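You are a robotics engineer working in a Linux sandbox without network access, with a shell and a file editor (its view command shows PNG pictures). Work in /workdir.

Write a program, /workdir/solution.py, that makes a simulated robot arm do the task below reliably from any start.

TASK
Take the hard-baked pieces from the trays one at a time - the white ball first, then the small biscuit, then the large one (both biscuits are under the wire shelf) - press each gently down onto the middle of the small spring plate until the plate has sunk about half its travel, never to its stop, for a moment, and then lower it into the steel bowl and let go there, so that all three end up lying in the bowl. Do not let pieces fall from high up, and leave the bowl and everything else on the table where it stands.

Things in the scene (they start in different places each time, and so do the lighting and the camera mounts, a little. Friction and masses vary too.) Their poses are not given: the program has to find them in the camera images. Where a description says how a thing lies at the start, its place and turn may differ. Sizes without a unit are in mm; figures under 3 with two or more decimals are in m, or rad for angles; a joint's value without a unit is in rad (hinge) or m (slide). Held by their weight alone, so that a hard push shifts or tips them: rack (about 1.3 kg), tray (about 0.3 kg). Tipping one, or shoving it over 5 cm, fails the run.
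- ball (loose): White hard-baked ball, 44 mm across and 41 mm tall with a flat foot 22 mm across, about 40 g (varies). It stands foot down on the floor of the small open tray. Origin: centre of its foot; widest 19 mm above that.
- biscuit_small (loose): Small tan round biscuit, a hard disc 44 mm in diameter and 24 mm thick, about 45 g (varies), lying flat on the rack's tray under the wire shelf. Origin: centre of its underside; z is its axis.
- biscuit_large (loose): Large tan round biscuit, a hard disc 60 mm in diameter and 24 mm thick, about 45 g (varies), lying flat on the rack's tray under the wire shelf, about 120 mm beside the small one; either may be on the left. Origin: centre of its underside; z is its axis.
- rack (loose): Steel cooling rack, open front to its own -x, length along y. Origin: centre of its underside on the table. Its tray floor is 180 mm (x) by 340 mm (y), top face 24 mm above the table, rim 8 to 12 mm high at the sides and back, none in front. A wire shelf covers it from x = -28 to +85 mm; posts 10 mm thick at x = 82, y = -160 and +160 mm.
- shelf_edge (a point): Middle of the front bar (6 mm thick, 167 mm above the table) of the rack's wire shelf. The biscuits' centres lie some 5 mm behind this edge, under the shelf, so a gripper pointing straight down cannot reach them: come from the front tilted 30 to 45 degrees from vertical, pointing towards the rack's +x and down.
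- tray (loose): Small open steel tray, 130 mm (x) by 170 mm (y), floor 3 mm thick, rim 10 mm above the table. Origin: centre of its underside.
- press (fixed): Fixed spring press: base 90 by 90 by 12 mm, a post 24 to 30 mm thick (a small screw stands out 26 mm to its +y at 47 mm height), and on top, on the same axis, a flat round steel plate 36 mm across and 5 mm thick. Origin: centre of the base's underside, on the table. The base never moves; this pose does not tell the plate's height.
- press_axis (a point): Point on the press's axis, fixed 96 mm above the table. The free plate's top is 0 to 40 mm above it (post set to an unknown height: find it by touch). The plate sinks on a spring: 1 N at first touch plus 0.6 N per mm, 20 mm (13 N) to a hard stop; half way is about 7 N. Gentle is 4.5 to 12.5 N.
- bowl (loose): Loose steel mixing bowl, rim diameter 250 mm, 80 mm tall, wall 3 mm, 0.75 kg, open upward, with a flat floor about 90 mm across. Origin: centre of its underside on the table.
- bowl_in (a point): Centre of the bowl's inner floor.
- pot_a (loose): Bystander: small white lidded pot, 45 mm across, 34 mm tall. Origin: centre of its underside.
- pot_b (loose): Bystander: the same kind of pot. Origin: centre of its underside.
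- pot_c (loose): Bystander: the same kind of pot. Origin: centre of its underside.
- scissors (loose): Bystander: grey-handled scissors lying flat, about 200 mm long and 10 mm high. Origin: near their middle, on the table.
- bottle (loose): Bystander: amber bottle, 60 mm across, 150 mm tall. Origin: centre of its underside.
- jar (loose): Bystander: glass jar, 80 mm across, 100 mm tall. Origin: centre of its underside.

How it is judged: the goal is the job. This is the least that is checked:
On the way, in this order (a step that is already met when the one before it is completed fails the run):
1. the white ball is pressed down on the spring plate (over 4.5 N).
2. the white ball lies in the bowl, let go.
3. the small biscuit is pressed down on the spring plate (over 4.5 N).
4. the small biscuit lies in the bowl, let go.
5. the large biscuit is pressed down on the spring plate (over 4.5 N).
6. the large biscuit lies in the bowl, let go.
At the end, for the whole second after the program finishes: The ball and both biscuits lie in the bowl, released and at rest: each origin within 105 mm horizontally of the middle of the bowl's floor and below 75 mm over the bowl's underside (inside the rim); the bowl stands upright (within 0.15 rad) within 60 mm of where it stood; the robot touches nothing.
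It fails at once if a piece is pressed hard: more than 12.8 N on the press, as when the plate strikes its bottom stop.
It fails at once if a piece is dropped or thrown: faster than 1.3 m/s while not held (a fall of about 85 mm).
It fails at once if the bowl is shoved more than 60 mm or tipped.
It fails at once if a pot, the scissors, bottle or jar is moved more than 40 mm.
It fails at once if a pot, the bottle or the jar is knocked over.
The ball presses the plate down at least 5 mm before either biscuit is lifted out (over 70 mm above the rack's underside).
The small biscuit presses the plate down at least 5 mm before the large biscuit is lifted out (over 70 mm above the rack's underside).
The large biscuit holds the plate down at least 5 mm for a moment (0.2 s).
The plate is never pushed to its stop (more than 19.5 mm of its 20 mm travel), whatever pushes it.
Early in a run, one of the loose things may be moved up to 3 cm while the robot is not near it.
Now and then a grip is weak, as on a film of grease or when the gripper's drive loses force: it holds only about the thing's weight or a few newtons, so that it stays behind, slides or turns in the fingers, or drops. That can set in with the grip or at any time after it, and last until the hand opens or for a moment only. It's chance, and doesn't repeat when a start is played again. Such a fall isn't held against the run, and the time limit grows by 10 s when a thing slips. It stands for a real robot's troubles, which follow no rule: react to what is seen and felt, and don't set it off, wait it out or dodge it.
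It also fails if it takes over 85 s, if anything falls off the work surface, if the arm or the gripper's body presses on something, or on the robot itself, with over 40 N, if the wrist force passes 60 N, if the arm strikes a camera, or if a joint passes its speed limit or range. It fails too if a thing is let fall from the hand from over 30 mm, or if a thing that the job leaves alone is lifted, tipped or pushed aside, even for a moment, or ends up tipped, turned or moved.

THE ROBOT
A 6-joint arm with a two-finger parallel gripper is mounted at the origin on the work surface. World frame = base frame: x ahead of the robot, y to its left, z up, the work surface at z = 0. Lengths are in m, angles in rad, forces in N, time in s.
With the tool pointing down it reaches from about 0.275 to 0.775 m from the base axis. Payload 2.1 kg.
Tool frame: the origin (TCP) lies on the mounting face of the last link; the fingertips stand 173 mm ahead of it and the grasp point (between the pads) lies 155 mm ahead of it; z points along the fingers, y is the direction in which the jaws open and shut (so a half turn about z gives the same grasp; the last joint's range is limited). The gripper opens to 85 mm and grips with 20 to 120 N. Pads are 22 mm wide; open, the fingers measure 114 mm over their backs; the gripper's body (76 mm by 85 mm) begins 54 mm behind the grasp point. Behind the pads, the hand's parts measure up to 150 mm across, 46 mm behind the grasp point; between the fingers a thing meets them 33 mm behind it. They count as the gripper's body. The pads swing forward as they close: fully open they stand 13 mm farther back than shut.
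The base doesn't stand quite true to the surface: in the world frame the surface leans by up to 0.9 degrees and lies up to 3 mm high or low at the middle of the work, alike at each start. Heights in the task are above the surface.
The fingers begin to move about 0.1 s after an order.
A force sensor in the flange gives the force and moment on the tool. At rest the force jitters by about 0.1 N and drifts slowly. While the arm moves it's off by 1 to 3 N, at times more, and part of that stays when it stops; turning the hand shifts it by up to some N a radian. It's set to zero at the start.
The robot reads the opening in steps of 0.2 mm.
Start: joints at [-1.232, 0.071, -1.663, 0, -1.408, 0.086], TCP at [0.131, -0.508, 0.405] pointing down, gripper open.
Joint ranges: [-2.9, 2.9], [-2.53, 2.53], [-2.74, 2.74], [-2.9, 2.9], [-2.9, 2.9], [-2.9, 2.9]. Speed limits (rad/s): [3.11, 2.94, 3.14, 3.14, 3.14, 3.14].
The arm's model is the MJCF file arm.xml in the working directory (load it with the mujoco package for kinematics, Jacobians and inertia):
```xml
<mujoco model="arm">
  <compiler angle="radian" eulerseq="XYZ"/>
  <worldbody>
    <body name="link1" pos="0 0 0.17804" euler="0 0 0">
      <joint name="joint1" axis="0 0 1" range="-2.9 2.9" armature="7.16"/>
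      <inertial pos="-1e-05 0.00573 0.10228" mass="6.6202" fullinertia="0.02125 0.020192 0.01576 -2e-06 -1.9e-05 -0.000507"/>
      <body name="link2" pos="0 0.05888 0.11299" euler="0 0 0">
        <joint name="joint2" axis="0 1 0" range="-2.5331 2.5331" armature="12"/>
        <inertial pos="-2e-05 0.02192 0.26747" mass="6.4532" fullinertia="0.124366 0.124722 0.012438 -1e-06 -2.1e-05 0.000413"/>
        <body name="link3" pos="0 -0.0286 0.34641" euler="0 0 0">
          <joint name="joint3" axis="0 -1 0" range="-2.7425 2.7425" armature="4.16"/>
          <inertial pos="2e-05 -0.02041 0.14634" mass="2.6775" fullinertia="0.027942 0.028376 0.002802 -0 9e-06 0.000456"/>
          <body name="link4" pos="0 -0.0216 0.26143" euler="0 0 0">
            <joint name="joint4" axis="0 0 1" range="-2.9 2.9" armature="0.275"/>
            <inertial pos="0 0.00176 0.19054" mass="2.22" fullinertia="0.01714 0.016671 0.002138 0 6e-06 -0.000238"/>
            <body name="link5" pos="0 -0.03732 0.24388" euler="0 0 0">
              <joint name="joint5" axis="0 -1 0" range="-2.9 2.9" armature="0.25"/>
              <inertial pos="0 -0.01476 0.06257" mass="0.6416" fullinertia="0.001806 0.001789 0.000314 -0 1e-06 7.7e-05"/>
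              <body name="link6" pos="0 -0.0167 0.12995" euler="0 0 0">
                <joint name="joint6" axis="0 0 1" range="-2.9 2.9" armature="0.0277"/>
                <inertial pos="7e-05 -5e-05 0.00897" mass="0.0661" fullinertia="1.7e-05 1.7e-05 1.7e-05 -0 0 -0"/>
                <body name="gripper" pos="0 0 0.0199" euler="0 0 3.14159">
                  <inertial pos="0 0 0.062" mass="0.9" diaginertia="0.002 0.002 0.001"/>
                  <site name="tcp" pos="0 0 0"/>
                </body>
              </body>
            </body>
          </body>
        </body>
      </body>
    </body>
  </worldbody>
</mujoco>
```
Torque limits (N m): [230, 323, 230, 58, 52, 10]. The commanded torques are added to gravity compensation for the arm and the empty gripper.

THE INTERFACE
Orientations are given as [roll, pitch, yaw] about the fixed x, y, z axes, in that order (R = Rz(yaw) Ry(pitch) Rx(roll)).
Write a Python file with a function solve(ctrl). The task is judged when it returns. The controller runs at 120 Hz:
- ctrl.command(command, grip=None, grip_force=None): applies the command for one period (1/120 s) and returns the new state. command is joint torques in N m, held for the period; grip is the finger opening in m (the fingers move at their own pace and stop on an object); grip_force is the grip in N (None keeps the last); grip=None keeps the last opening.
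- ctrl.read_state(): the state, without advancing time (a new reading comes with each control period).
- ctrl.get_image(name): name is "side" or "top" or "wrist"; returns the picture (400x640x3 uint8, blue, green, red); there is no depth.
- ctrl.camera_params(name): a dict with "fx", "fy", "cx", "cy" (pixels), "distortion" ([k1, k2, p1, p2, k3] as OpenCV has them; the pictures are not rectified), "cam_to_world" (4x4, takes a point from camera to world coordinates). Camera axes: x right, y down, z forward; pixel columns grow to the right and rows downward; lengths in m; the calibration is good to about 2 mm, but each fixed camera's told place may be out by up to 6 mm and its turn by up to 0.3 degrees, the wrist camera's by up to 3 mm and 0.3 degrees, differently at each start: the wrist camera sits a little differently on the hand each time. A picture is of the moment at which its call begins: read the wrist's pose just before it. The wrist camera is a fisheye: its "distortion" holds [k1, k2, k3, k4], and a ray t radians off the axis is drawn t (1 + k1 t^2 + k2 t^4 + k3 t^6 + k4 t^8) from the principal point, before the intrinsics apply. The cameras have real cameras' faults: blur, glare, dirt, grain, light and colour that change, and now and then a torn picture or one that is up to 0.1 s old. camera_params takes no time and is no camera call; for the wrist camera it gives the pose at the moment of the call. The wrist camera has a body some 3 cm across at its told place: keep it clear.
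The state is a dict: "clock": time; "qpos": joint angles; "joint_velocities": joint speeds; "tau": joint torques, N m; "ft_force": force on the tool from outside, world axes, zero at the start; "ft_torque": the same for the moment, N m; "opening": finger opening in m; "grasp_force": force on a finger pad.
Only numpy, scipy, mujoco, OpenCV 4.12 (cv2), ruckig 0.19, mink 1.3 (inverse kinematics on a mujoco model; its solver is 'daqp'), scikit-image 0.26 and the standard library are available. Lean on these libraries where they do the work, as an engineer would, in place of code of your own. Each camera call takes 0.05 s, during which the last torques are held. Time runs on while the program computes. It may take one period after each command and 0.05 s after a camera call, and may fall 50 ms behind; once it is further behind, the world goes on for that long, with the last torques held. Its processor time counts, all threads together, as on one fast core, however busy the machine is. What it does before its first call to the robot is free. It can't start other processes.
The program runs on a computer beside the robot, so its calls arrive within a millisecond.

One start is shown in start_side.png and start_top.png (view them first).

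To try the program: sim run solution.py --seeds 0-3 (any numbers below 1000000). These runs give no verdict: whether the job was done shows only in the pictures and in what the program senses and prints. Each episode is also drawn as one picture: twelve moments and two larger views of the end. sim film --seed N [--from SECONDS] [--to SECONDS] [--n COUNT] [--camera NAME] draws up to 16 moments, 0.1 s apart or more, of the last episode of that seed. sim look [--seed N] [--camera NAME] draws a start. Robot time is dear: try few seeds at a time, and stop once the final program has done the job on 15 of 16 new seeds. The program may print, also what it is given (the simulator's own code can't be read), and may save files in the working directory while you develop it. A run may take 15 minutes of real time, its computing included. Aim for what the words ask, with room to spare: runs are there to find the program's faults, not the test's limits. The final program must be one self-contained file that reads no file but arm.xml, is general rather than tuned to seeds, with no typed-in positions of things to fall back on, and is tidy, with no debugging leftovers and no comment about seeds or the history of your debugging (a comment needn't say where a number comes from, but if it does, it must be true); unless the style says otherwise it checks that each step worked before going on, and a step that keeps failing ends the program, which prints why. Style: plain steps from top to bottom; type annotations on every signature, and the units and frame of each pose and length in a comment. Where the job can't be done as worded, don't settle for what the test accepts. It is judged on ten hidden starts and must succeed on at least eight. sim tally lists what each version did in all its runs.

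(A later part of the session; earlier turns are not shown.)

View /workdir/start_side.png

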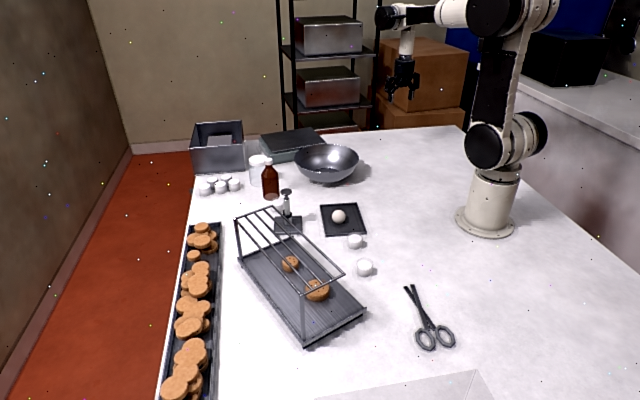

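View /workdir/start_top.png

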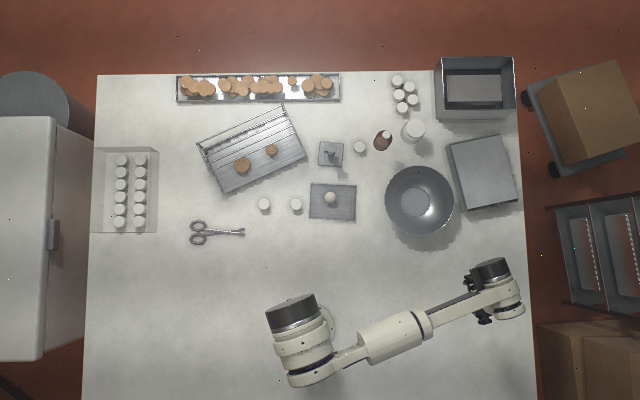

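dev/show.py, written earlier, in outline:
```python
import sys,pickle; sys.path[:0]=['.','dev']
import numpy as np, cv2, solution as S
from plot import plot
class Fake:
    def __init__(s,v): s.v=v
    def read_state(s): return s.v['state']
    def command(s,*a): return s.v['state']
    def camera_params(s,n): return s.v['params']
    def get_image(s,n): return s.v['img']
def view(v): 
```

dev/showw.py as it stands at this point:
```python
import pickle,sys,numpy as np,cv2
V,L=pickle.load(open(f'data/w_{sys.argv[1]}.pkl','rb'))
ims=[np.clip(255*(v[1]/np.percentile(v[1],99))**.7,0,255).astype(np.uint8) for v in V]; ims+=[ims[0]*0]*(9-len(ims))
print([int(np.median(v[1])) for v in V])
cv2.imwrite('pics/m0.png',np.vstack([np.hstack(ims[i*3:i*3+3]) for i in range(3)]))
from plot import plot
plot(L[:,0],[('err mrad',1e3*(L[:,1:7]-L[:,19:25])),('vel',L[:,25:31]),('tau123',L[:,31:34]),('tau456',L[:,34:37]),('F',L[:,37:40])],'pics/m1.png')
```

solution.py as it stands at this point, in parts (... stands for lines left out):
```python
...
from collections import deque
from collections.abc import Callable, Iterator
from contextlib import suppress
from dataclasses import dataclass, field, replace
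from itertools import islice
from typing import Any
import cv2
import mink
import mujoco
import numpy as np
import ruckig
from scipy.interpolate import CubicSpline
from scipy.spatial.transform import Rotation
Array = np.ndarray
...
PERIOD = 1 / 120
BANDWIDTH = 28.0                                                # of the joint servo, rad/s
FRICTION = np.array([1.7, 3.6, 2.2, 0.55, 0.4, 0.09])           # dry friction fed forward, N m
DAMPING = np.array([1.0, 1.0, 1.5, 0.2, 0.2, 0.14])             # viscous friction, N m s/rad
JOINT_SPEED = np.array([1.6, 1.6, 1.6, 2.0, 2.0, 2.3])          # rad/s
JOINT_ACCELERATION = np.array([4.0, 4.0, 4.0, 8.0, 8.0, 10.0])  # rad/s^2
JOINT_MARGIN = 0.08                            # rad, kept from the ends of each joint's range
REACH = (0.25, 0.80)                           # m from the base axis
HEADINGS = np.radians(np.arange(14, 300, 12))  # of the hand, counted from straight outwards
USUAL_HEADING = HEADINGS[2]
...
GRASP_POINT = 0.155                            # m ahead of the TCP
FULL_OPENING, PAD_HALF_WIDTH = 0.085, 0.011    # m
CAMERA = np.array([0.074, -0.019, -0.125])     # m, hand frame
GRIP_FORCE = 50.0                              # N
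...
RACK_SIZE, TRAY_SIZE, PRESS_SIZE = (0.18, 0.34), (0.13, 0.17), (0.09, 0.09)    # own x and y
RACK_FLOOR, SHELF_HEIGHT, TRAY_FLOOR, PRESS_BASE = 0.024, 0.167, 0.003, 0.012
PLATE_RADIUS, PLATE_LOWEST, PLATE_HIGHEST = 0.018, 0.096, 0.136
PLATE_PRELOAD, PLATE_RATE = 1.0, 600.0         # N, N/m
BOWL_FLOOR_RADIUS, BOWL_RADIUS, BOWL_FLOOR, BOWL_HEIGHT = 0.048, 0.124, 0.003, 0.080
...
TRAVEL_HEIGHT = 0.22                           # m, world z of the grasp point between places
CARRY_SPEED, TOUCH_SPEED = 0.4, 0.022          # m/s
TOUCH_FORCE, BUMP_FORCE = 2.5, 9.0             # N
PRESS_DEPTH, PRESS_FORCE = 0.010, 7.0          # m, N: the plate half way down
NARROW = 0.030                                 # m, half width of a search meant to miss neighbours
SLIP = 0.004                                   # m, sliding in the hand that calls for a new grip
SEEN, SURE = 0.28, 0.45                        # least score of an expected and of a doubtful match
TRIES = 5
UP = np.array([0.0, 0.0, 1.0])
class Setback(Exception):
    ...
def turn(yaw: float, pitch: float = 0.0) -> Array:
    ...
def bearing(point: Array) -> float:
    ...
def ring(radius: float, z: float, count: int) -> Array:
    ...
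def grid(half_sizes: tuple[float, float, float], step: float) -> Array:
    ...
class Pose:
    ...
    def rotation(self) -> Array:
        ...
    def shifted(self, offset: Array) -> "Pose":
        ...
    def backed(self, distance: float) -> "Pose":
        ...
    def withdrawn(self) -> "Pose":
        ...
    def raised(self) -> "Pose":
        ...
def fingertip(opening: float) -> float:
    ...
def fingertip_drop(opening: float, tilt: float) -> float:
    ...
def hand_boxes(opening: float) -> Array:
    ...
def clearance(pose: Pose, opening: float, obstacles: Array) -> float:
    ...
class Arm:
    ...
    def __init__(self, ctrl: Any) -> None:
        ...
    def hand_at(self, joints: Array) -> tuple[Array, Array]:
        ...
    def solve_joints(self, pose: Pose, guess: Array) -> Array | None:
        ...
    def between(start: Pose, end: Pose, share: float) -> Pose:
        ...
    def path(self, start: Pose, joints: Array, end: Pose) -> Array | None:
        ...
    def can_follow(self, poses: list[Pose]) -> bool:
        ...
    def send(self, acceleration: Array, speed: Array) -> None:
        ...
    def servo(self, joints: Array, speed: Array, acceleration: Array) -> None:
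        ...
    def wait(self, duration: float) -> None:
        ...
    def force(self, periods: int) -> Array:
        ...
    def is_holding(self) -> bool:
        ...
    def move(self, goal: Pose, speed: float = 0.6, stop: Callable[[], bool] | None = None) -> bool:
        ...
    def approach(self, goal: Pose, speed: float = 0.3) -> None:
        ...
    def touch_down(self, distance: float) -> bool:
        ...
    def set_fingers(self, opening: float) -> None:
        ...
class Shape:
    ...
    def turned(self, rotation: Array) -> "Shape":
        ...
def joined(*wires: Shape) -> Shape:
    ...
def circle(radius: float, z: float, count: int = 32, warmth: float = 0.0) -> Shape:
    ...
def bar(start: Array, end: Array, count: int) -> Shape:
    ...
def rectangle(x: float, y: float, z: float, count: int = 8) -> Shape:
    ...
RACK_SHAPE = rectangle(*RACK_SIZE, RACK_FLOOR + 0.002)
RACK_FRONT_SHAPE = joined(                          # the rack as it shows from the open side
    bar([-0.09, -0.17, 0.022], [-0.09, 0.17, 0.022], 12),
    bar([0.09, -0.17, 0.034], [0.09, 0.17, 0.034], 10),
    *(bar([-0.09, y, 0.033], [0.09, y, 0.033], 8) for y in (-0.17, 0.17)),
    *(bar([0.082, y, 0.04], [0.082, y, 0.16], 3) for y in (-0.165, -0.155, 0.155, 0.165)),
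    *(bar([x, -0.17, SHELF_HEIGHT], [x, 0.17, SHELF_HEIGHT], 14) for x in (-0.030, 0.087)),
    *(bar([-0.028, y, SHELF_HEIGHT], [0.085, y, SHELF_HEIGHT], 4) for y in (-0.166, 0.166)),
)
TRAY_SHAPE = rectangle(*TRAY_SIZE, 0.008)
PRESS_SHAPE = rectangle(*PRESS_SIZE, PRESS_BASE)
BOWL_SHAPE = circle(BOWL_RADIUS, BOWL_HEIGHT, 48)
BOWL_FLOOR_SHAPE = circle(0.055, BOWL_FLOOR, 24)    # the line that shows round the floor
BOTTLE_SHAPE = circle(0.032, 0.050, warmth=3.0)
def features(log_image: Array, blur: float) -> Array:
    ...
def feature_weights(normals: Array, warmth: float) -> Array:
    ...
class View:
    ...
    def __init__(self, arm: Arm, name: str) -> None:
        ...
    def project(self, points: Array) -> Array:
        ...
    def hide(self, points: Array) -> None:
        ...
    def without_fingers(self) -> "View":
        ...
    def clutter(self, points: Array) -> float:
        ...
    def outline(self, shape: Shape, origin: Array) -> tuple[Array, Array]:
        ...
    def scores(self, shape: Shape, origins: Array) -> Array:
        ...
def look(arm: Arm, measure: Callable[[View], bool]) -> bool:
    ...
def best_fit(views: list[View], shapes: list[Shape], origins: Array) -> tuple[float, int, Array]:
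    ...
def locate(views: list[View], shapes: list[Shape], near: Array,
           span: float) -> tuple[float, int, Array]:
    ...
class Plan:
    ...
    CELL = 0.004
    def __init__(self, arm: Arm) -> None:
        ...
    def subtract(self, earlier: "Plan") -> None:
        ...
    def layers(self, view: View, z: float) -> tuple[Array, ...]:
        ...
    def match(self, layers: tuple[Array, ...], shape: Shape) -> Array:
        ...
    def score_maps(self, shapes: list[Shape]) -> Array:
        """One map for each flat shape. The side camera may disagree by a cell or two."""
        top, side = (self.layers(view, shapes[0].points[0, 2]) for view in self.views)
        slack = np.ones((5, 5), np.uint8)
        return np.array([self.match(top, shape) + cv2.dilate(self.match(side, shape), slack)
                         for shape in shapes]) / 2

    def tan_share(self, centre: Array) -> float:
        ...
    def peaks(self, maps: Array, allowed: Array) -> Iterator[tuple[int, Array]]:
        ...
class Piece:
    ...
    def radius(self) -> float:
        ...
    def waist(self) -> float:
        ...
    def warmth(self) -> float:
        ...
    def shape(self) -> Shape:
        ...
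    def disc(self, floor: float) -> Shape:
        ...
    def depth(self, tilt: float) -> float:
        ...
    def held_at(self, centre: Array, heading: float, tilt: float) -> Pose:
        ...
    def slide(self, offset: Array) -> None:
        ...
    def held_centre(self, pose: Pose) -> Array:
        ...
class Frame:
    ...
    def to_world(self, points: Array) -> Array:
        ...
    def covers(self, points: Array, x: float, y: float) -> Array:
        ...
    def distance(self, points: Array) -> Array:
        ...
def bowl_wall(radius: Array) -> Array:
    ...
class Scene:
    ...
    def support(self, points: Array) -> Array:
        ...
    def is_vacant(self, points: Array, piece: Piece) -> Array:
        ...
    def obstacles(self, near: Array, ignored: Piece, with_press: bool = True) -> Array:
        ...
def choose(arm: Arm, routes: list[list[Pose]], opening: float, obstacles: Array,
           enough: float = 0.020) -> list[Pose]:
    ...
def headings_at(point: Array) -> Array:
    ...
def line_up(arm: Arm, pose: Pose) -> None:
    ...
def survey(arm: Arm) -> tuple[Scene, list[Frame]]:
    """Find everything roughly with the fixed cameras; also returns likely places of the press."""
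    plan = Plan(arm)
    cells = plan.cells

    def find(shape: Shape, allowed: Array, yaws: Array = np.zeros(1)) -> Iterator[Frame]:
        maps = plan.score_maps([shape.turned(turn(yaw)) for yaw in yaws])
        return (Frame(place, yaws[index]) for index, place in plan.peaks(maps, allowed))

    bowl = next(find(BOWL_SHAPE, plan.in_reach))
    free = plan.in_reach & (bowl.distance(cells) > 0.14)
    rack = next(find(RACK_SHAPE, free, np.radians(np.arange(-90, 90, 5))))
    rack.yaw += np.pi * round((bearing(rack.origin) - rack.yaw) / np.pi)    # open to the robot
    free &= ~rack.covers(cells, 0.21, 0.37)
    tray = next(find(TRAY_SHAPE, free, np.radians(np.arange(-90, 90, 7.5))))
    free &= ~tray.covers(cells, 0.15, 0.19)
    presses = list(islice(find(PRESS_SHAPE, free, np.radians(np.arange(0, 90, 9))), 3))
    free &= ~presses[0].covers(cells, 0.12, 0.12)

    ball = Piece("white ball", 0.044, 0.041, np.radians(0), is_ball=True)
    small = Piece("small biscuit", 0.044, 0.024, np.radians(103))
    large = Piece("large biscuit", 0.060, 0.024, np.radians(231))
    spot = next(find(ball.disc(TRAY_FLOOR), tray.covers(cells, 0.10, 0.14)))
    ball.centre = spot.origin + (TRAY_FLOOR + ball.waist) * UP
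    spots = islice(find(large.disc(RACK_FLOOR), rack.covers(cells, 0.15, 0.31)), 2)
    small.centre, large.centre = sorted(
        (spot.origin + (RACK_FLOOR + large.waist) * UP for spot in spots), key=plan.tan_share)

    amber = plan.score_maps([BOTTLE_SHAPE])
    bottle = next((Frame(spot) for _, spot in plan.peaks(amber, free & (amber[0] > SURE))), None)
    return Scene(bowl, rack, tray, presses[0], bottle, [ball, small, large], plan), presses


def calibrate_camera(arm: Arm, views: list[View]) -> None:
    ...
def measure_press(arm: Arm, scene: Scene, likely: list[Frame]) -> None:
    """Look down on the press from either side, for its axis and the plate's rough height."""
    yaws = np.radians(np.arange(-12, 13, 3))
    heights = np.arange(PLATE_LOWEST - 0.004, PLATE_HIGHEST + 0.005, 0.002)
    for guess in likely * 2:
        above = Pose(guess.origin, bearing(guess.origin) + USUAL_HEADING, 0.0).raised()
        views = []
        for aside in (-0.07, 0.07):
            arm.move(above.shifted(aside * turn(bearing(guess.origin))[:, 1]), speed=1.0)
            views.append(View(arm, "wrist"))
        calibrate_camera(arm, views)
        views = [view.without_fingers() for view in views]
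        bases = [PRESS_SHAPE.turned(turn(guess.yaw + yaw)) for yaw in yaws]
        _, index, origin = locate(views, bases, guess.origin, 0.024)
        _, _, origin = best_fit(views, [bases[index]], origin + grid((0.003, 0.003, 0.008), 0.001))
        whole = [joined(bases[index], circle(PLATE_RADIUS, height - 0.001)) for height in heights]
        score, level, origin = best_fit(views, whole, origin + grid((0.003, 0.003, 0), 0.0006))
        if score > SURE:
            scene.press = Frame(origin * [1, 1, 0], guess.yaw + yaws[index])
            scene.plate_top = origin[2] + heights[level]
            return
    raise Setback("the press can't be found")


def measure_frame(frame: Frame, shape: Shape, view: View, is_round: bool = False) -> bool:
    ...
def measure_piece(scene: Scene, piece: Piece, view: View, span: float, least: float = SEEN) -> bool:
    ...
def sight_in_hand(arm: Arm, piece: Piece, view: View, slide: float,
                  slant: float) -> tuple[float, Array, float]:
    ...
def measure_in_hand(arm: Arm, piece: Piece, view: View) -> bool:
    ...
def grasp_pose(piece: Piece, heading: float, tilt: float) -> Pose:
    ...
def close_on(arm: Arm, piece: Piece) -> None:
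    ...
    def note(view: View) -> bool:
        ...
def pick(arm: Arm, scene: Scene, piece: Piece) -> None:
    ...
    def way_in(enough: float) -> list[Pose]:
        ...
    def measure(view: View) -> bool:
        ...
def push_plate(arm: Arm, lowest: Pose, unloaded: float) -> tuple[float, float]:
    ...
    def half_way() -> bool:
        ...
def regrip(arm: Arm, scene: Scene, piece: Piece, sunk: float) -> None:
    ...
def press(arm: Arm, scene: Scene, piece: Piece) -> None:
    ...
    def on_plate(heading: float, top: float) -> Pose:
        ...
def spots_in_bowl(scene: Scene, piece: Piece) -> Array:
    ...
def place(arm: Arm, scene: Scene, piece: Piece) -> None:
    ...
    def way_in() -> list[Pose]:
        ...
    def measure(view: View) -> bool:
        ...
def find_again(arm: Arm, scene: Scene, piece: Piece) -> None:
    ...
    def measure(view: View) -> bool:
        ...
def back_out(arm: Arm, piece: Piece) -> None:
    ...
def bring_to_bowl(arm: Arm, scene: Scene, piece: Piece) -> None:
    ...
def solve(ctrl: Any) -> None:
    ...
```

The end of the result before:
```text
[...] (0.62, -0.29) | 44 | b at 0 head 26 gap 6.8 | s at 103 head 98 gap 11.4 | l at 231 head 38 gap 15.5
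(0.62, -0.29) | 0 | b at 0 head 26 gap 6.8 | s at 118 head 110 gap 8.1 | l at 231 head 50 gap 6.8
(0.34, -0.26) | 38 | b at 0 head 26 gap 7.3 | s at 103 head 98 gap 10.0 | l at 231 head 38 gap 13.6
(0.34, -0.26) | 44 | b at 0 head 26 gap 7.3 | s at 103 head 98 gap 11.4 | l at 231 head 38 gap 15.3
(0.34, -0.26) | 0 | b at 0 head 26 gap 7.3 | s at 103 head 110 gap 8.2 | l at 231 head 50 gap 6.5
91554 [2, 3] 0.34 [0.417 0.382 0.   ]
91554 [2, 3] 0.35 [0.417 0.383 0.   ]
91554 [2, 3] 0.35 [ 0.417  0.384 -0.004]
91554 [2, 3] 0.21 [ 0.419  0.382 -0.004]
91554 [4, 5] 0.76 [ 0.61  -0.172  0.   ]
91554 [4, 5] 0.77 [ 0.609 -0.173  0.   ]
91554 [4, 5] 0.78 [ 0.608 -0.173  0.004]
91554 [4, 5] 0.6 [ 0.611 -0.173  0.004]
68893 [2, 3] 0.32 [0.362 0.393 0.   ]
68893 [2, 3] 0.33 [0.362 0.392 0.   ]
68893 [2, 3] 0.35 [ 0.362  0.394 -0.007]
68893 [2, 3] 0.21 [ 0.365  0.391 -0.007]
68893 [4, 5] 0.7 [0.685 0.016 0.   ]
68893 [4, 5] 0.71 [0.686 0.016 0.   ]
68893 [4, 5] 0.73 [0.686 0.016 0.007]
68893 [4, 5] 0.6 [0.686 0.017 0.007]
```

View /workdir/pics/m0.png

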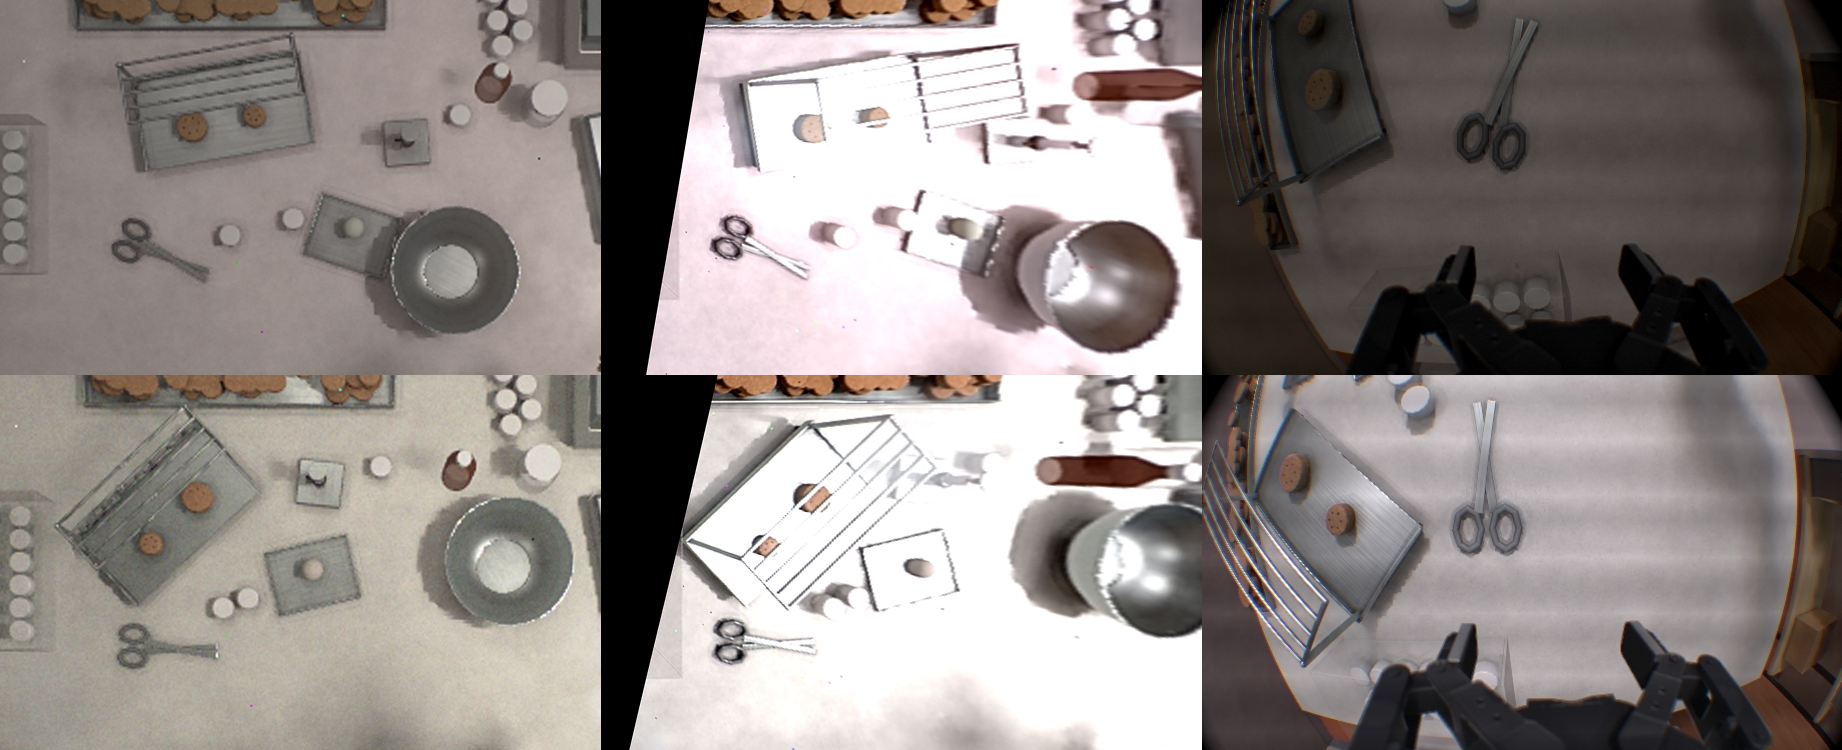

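```bash
cd /workdir; cat > dev/t11.py <<'E'
import sys,glob; sys.path[:0]=['.','dev']
from show import *
import solution as S
class F2:
    def __init__(s,D): s.v={v['name']:v for v in D['views'][:2]}
    def read_state(s): return s.v['top']['state']
    def command(s,*a): return s.v['top']['state']
    def camera_params(s,n): return s.v[n]['params']
    def get_image(s,n): return s.v[n]['img']
pk=S.Plan.peaks; sc=[]
def peaks(self,m,a):
    g=pk(self,m,a); h=list(S.islice(g,3)); val=lambda i,p:(lambda c:m[i,c[1],c[0]])(np.round((p[:2]-self.cells[0,0,:2])/self.CELL).astype(int))
    sc.append([val(*x) for x in h]+[0]*(3-len(h))); yield from h
S.Plan.peaks=peaks
Ds=[pickle.load(open(f,'rb')) for f in sorted(glob.glob('data/run_*'))]
for w in(.5,.7,.85):
    def score_maps(self,shapes):
        top,side=(self.layers(v,shapes[0].points[0,2]) for v in self.views)
        return np.array([w*self.match(top,s)+(1-w)*cv2.dilate(self.match(side,s),np.ones((5,5),np.uint8)) for s in shapes])
    S.Plan.score_maps=score_maps; R=[];E=[]
    for D in Ds:
        sc.clear(); s,_=S.survey(S.Arm(F2(D))); R.append([r[0]-r[1] for r in sc[:5]]+[sc[5][1]-sc[5][2],sc[6][0]])
        tp=[f for f in D['fits'] if f['by']=='measure_press'][-1]['origin']; tb=[f for f in D['fits'] if f['by']=='measure_piece'][0]['origin']
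        E.append([np.linalg.norm((s.press.origin-tp)[:2]),np.linalg.norm((s.pieces[0].centre-tb)[:2])])
    print(w,'lowest margins bowl rack tray press ball bisc bottle\n',np.sort(R,0)[:4].round(2),'\n worst err press, ball',(np.sort(E,0)[-4:].T*1e3).round())
E
python dev/t11.py
```

```text
0.5 lowest margins bowl rack tray press ball bisc bottle
 [[0.28 0.14 0.2  0.   0.12 0.46 0.  ]
 [0.29 0.14 0.28 0.02 0.16 0.48 0.  ]
 [0.29 0.19 0.3  0.04 0.18 0.49 0.  ]
 [0.31 0.21 0.31 0.08 0.2  0.5  0.51]] 
 worst err press, ball [[ 12.  15. 494. 592.]
 [ 13.  15.  17.  18.]]
0.7 lowest margins bowl rack tray press ball bisc bottle
 [[0.22 0.16 0.18 0.   0.22 0.54 0.  ]
 [0.24 0.18 0.28 0.   0.24 0.56 0.  ]
 [0.24 0.19 0.28 0.01 0.27 0.6  0.  ]
 [0.25 0.19 0.3  0.02 0.3  0.6  0.52]] 
 worst err press, ball [[ 11.  12.  17. 628.]
 [ 13.  13.  17.  18.]]
0.85 lowest margins bowl rack tray press ball bisc bottle
 [[0.16 0.14 0.15 0.01 0.2  0.54 0.  ]
 [0.18 0.16 0.2  0.03 0.28 0.58 0.  ]
 [0.2  0.17 0.26 0.03 0.3  0.61 0.  ]
 [0.21 0.19 0.27 0.04 0.31 0.62 0.53]] 
 worst err press, ball [[725. 751. 754. 787.]
 [ 13.  17.  18.  23.]]
```

```bash
cd /workdir; sed -i 's/for w in(.5,.7,.85)/for w in(.6,.65,.7)/; s/s,_=S.survey/s,pr=S.survey/; s/E.append(\[np.linalg.norm((s.press.origin-tp)\[:2\])/E.append([min([i for i,p in enumerate(pr) if p.distance(tp)<.025]+[9])*1e-3/; s/R.append(\[r\[0\]-r\[1\] for r in sc\[:5\]\]/R.append([r[0]-r[1-0+(i==3)] for i,r in enumerate(sc[:5])]/' dev/t11.py; python dev/t11.py
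```

```text
0.6 lowest margins bowl rack tray press ball bisc bottle
 [[0.26 0.15 0.2  0.03 0.17 0.51 0.  ]
 [0.26 0.16 0.29 0.04 0.23 0.54 0.  ]
 [0.28 0.2  0.3  0.05 0.23 0.55 0.  ]
 [0.28 0.2  0.32 0.11 0.25 0.56 0.51]] 
 worst err press, ball [[ 0.  0.  0.  0.]
 [13. 13. 17. 18.]]
0.65 lowest margins bowl rack tray press ball bisc bottle
 [[0.24 0.16 0.19 0.03 0.2  0.53 0.  ]
 [0.25 0.17 0.28 0.05 0.24 0.57 0.  ]
 [0.26 0.2  0.29 0.06 0.25 0.58 0.  ]
 [0.26 0.2  0.31 0.12 0.28 0.58 0.52]] 
 worst err press, ball [[ 0.  0.  0.  0.]
 [13. 13. 17. 18.]]
0.7 lowest margins bowl rack tray press ball bisc bottle
 [[0.22 0.16 0.18 0.05 0.22 0.54 0.  ]
 [0.24 0.18 0.28 0.07 0.24 0.56 0.  ]
 [0.24 0.19 0.28 0.09 0.27 0.6  0.  ]
 [0.25 0.19 0.3  0.12 0.3  0.6  0.52]] 
 worst err press, ball [[ 0.  0.  0.  1.]
 [13. 13. 17. 18.]]
```

```bash
cd /workdir; python - <<'E'
s=open('solution.py').read()
def rep(a,b,n=1):
    global s
    assert s.count(a)>=1,a
    s=s.replace(a,b)
rep('''        """One map for each flat shape. The side camera may disagree by a cell or two."""''','''        """One map for each flat shape.

        The side camera counts for less: things hide each other in it, and it may be a cell or two out.
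        """''')
rep("The side camera counts for less: things hide each other in it, and it may be a cell or two out.","The side camera counts less: things hide each other there, and it may be two cells out.")
rep('''        return np.array([self.match(top, shape) + cv2.dilate(self.match(side, shape), slack)
                         for shape in shapes]) / 2''','''        return np.array([0.65 * self.match(top, shape)
                         + 0.35 * cv2.dilate(self.match(side, shape), slack) for shape in shapes])''')
rep("np.radians(np.arange(0, 90, 9))), 3))","np.radians(np.arange(0, 90, 9))), TRIES))")
rep("np.radians(0), is_ball","0.0, is_ball")
rep("    for guess in likely * 2:","    for guess in likely:")
rep("    for guess in likely:","    for guess in likely + likely[:2]:           # the best two again, in case of bad pictures")
open('solution.py','w').write(s)
E
sed -n '/^def survey/,/^def measure_frame/p' solution.py; sim run solution.py --seeds 100-107
```

```text
def survey(arm: Arm) -> tuple[Scene, list[Frame]]:
    """Find everything roughly with the fixed cameras; also returns likely places of the press."""
    plan = Plan(arm)
    cells = plan.cells

    def find(shape: Shape, allowed: Array, yaws: Array = np.zeros(1)) -> Iterator[Frame]:
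        maps = plan.score_maps([shape.turned(turn(yaw)) for yaw in yaws])
        return (Frame(place, yaws[index]) for index, place in plan.peaks(maps, allowed))

    bowl = next(find(BOWL_SHAPE, plan.in_reach))
    free = plan.in_reach & (bowl.distance(cells) > 0.14)
    rack = next(find(RACK_SHAPE, free, np.radians(np.arange(-90, 90, 5))))
    rack.yaw += np.pi * round((bearing(rack.origin) - rack.yaw) / np.pi)    # open to the robot
    free &= ~rack.covers(cells, 0.21, 0.37)
    tray = next(find(TRAY_SHAPE, free, np.radians(np.arange(-90, 90, 7.5))))
    free &= ~tray.covers(cells, 0.15, 0.19)
    presses = list(islice(find(PRESS_SHAPE, free, np.radians(np.arange(0, 90, 9))), TRIES))
    free &= ~presses[0].covers(cells, 0.12, 0.12)

    ball = Piece("white ball", 0.044, 0.041, 0.0, is_ball=True)
    small = Piece("small biscuit", 0.044, 0.024, np.radians(103))
    large = Piece("large biscuit", 0.060, 0.024, np.radians(231))
    spot = next(find(ball.disc(TRAY_FLOOR), tray.covers(cells, 0.10, 0.14)))
    ball.centre = spot.origin + (TRAY_FLOOR + ball.waist) * UP
    spots = islice(find(large.disc(RACK_FLOOR), rack.covers(cells, 0.15, 0.31)), 2)
    small.centre, large.centre = sorted(
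        (spot.origin + (RACK_FLOOR + large.waist) * UP for spot in spots), key=plan.tan_share)

    amber = plan.score_maps([BOTTLE_SHAPE])
    bottle = next((Frame(spot) for _, spot in plan.peaks(amber, free & (amber[0] > SURE))), None)
    return Scene(bowl, rack, tray, presses[0], bottle, [ball, small, large], plan), presses


def calibrate_camera(arm: Arm, views: list[View]) -> None:
    """Shift the wrist camera, and these views from it, so that the pads show where they are."""
    tip, inner, edge = fingertip(views[0].opening), views[0].opening / 2, PAD_HALF_WIDTH
    root, outer = tip - 0.0375, inner + 0.007
    pads = joined(*(wire for side in (-1, 1) for wire in (                   # hand frame
        bar([edge, side * inner, tip - 0.001], [edge, side * outer, tip - 0.001], 6),
        bar([edge, side * inner, tip], [-edge, side * inner, tip], 4),
        bar([-edge, side * inner, tip], [-edge, side * inner, root], 5),
        bar([edge, side * outer, tip], [edge, side * outer, root], 5))))
    sideways = np.array([0.0, 1.0, 0.0])
    across = np.cross(sideways, CAMERA) / np.hypot(CAMERA[0], CAMERA[2])
    offsets = grid((0.007, 0.007, 0), 0.00025) @ np.array([across, sideways, np.zeros(3)])
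    scores = np.mean([view.scores(pads.turned(view.hand_rotation),
                                  view.hand + offsets @ view.hand_rotation.T) for view in views], 0)
    if scores.max() > SEEN:
        arm.camera_shift = arm.camera_shift - offsets[scores.argmax()]
        for view in views:
            view.eye -= view.hand_rotation @ offsets[scores.argmax()]


def measure_press(arm: Arm, scene: Scene, likely: list[Frame]) -> None:
    """Look down on the press from either side, for its axis and the plate's rough height."""
    yaws = np.radians(np.arange(-12, 13, 3))
    heights = np.arange(PLATE_LOWEST - 0.004, PLATE_HIGHEST + 0.005, 0.002)
    for guess in likely + likely[:2]:           # the best two again, in case of bad pictures
        above = Pose(guess.origin, bearing(guess.origin) + USUAL_HEADING, 0.0).raised()
        views = []
        for aside in (-0.07, 0.07):
            arm.move(above.shifted(aside * turn(bearing(guess.origin))[:, 1]), speed=1.0)
            views.append(View(arm, "wrist"))
        calibrate_camera(arm, views)
        views = [view.without_fingers() for view in views]
        bases = [PRESS_SHAPE.turned(turn(guess.yaw + yaw)) for yaw in yaws]
        _, index, origin = locate(views, bases, guess.origin, 0.024)
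        _, _, origin = best_fit(views, [bases[index]], origin + grid((0.003, 0.003, 0.008), 0.001))
        whole = [joined(bases[index], circle(PLATE_RADIUS, height - 0.001)) for height in heights]
        score, level, origin = best_fit(views, whole, origin + grid((0.003, 0.003, 0), 0.0006))
        if score > SURE:
            scene.press = Frame(origin * [1, 1, 0], guess.yaw + yaws[index])
            scene.plate_top = origin[2] + heights[level]
            return
    raise Setback("the press can't be found")


def measure_frame(frame: Frame, shape: Shape, view: View, is_round: bool = False) -> bool:
seed 100: ran (62.02 s, 0.88 s of it while the program computed)
  peaks (forces smoothed over 0.04 s; joint_speed as a share of its limit): {'wrist_N': 9.92, 'joint_speed': 0.71}
  printed:
    Setback: the grip on the white ball does not hold
    All three pieces are pressed and lie in the bowl.
seed 101: ran (53.57 s, 1.18 s of it while the program computed)
  peaks (forces smoothed over 0.04 s; joint_speed as a share of its limit): {'wrist_N': 11.79, 'joint_speed': 0.71}
  printed:
    All three pieces are pressed and lie in the bowl.
seed 102: ran (61.23 s, 0.82 s of it while the program computed)
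  peaks (forces smoothed over 0.04 s; joint_speed as a share of its limit): {'wrist_N': 9.47, 'joint_speed': 0.72}
  printed:
    All three pieces are pressed and lie in the bowl.
seed 103: ran (54.26 s, 0.68 s of it while the program computed)
  peaks (forces smoothed over 0.04 s; joint_speed as a share of its limit): {'wrist_N': 13.15, 'joint_speed': 0.71}
  printed:
    All three pieces are pressed and lie in the bowl.
seed 104: ran (54.28 s, 0.52 s of it while the program computed)
  peaks (forces smoothed over 0.04 s; joint_speed as a share of its limit): {'wrist_N': 13.35, 'joint_speed': 0.71}
  printed:
    All three pieces are pressed and lie in the bowl.
seed 105: ran (63.5 s, 0.6 s of it while the program computed)
  peaks (forces smoothed over 0.04 s; joint_speed as a share of its limit): {'wrist_N': 10.72, 'joint_speed': 0.71}
  printed:
    All three pieces are pressed and lie in the bowl.
seed 106: ran (54.81 s, 0.41 s of it while the program computed)
  peaks (forces smoothed over 0.04 s; joint_speed as a share of its limit): {'wrist_N': 11.57, 'joint_speed': 0.71}
  printed:
    All three pieces are pressed and lie in the bowl.
seed 107: ran (51.95 s, 0.94 s of it while the program computed)
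  peaks (forces smoothed over 0.04 s; joint_speed as a share of its limit): {'wrist_N': 12.9, 'joint_speed': 0.71}
  printed:
    All three pieces are pressed and lie in the bowl.
seed 100 drawn, picture: /workdir/pics/film_47_100.png
seed 101 drawn, picture: /workdir/pics/film_47_101.png
seed 102 drawn, picture: /workdir/pics/film_47_102.png
seed 103 drawn, picture: /workdir/pics/film_47_103.png
seed 104 drawn, picture: /workdir/pics/film_47_104.png
seed 105 drawn, picture: /workdir/pics/film_47_105.png
seed 106 drawn, picture: /workdir/pics/film_47_106.png
seed 107 drawn, picture: /workdir/pics/film_47_107.png
8 run
```

```bash
cd /workdir; cat > dev/ends.py <<'E'
import sys,glob,cv2,numpy as np
ims=[]
for s in sys.argv[1:]:
    im=cv2.imread(sorted(glob.glob(f'pics/film_*_{s}.png'))[-1])
    a=cv2.resize(im[0:225,0:300][60:225,40:260],(300,225)); b=cv2.resize(im[450:675,900:1200][60:225,40:260],(300,225)); w=im[750:975,150:450]
    r=np.hstack([a,b,w]); r=np.clip(r*(200/np.percentile(r,90)),0,255).astype(np.uint8); cv2.putText(r,s,(5,20),0,.7,(0,0,255),2); ims.append(r)
ims+=[ims[0]*0]*(len(ims)%2)
cv2.imwrite('pics/m0.png',np.vstack([np.hstack(ims[i:i+2]) for i in range(0,len(ims),2)]))
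E
python dev/ends.py 100 101 102 103 104 105 106 107; python -c "
import cv2,numpy as np
cv2.imwrite('pics/m1.png',np.vstack([cv2.imread(f'pics/film_47_{s}.png')[:675] for s in (102,105)]))"
```

View /workdir/pics/m0.png

View /workdir/pics/m1.png

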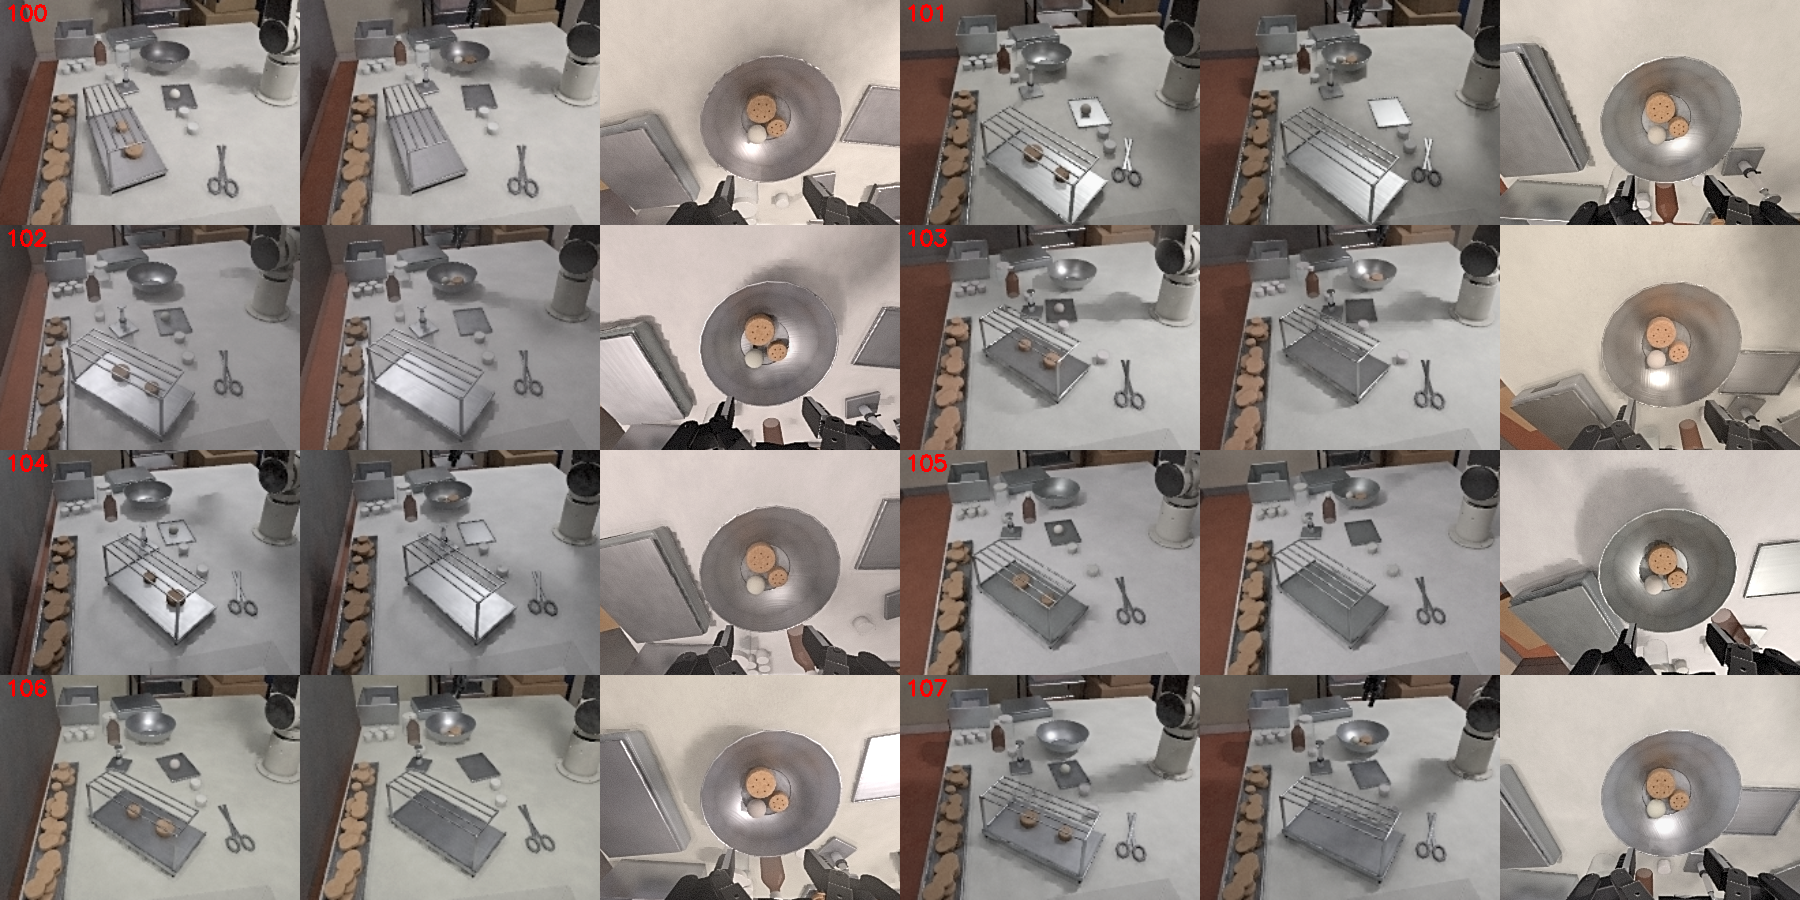

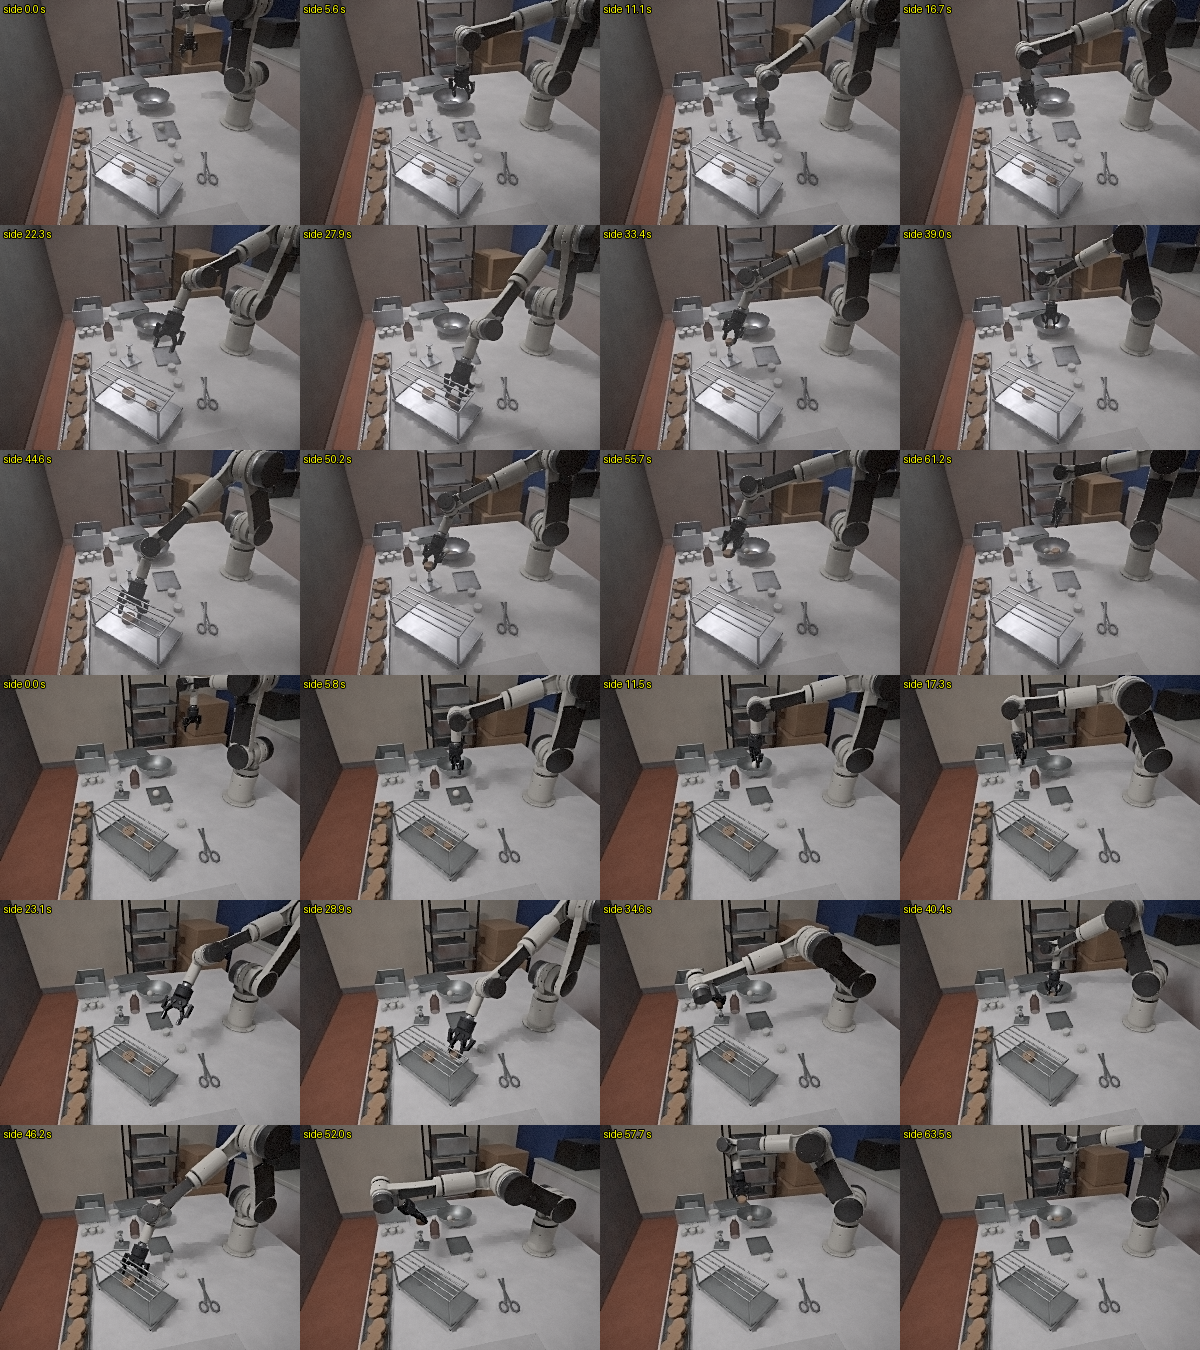

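```bash
cd /workdir; cat > dev/t12.py <<'E'
import sys,glob; sys.path[:0]=['.','dev']
from show import *
import solution as S
exec(open('dev/t11.py').read().split("pk=S")[0].split("import solution as S")[1])
for f in sorted(glob.glob('data/run_*')):
    D=pickle.load(open(f,'rb')); s,pr=S.survey(S.Arm(F2(D))); P=s.first_plan; a=P.score_maps([S.BOTTLE_SHAPE])
    r=np.hypot(P.cells[...,0],P.cells[...,1]); ok=(r>.25)&(r<.92)&~s.rack.covers(P.cells,.21,.37)
    val=lambda p:(lambda c:a[0,c[1],c[0]])(np.round((p[:2]-P.cells[0,0,:2])/P.CELL).astype(int))
    print(f,s.bottle and s.bottle.origin[:2].round(2),[(p[:2].round(2).tolist(),round(float(val(p)),2),round(float(s.bowl.distance(p)),2)) for _,p in S.islice(P.peaks(a,ok),2)])
E
python dev/t12.py
```

```text
data/run_54768.pkl [ 0.72 -0.29] [([0.72, -0.29], 0.6, 0.37), ([0.87, -0.06], 0.39, 0.6)]
data/run_57982.pkl [ 0.67 -0.25] [([0.67, -0.25], 0.67, 0.32), ([0.08, -0.7], 0.42, 0.49)]
data/run_59040.pkl [ 0.65 -0.28] [([0.65, -0.28], 0.58, 0.21), ([0.22, -0.68], 0.46, 0.46)]
data/run_64950.pkl [ 0.69 -0.26] [([0.69, -0.26], 0.54, 0.27), ([0.87, -0.07], 0.37, 0.52)]
data/run_65404.pkl None [([0.87, -0.06], 0.42, 0.59), ([0.56, -0.35], 0.37, 0.22)]
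data/run_67929.pkl [ 0.7  -0.25] [([0.7, -0.25], 0.56, 0.2), ([0.88, -0.07], 0.37, 0.44)]
data/run_68351.pkl None [([0.79, -0.27], 0.7, 0.24), ([0.88, -0.01], 0.41, 0.38)]
data/run_68893.pkl [ 0.7  -0.26] [([0.7, -0.26], 0.56, 0.2), ([0.88, -0.07], 0.37, 0.46)]
data/run_69415.pkl [ 0.7  -0.24] [([0.7, -0.24], 0.62, 0.34), ([0.88, -0.01], 0.37, 0.61)]
data/run_75474.pkl None [([0.83, -0.26], 0.66, 0.21), ([0.87, -0.01], 0.38, 0.37)]
data/run_77565.pkl [ 0.68 -0.28] [([0.68, -0.28], 0.59, 0.22), ([0.21, -0.62], 0.41, 0.37)]
data/run_78639.pkl [ 0.71 -0.26] [([0.71, -0.26], 0.58, 0.27), ([0.88, 0.12], 0.35, 0.63)]
data/run_82445.pkl [ 0.75 -0.27] [([0.75, -0.27], 0.58, 0.4), ([0.85, -0.06], 0.51, 0.54)]
data/run_89135.pkl [ 0.68 -0.28] [([0.68, -0.28], 0.52, 0.35), ([0.15, -0.7], 0.36, 0.39)]
data/run_89932.pkl [ 0.69 -0.28] [([0.69, -0.28], 0.57, 0.21), ([0.2, -0.63], 0.43, 0.4)]
data/run_91554.pkl [ 0.72 -0.32] [([0.72, -0.32], 0.64, 0.37), ([0.21, -0.61], 0.44, 0.39)]
data/run_92273.pkl [ 0.69 -0.3 ] [([0.69, -0.3], 0.58, 0.35), ([0.88, -0.07], 0.4, 0.6)]
data/run_94795.pkl [ 0.62 -0.34] [([0.62, -0.34], 0.56, 0.23), ([0.87, -0.02], 0.41, 0.5)]
data/run_95097.pkl [ 0.72 -0.28] [([0.72, -0.28], 0.63, 0.2), ([0.87, -0.02], 0.39, 0.43)]
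data/run_95988.pkl [ 0.7  -0.26] [([0.7, -0.26], 0.58, 0.28), ([0.86, -0.0], 0.41, 0.53)]
```

```bash
cd /workdir; cat > dev/t13.py <<'E'
import sys,glob; sys.path[:0]=['.','dev']
from show import *
ims=[]
for k in(65404,94795):
  D=load(k); p=np.array([[.56,-.35,.05]]) if k==65404 else np.array([[.62,-.34,.05]])
  for i in(0,1):
    V=view(D['views'][i]); u,v=V.project(p)[0].astype(int); ims.append(cv2.resize(D['views'][i]['img'][v-35:v+35,u-35:u+35],None,fx=5,fy=5,interpolation=0))
    w=V.log_image[...,2]-V.log_image[...,0]; print(k,i,D['views'][i]['img'][v,u],w[v,u].round(2),np.median(w[v-35:v+35,u-35:u+35]).round(2))
cv2.imwrite('pics/m0.png',np.hstack(ims))
E
python dev/t13.py
```

View /workdir/pics/m0.png

```text
65404 0 [110 120 133] 0.17 0.07
65404 1 [145 142 145] 0.0 -0.0
94795 0 [ 94 105 130] 0.28 0.07
94795 1 [29 39 69] 0.67 0.02
```

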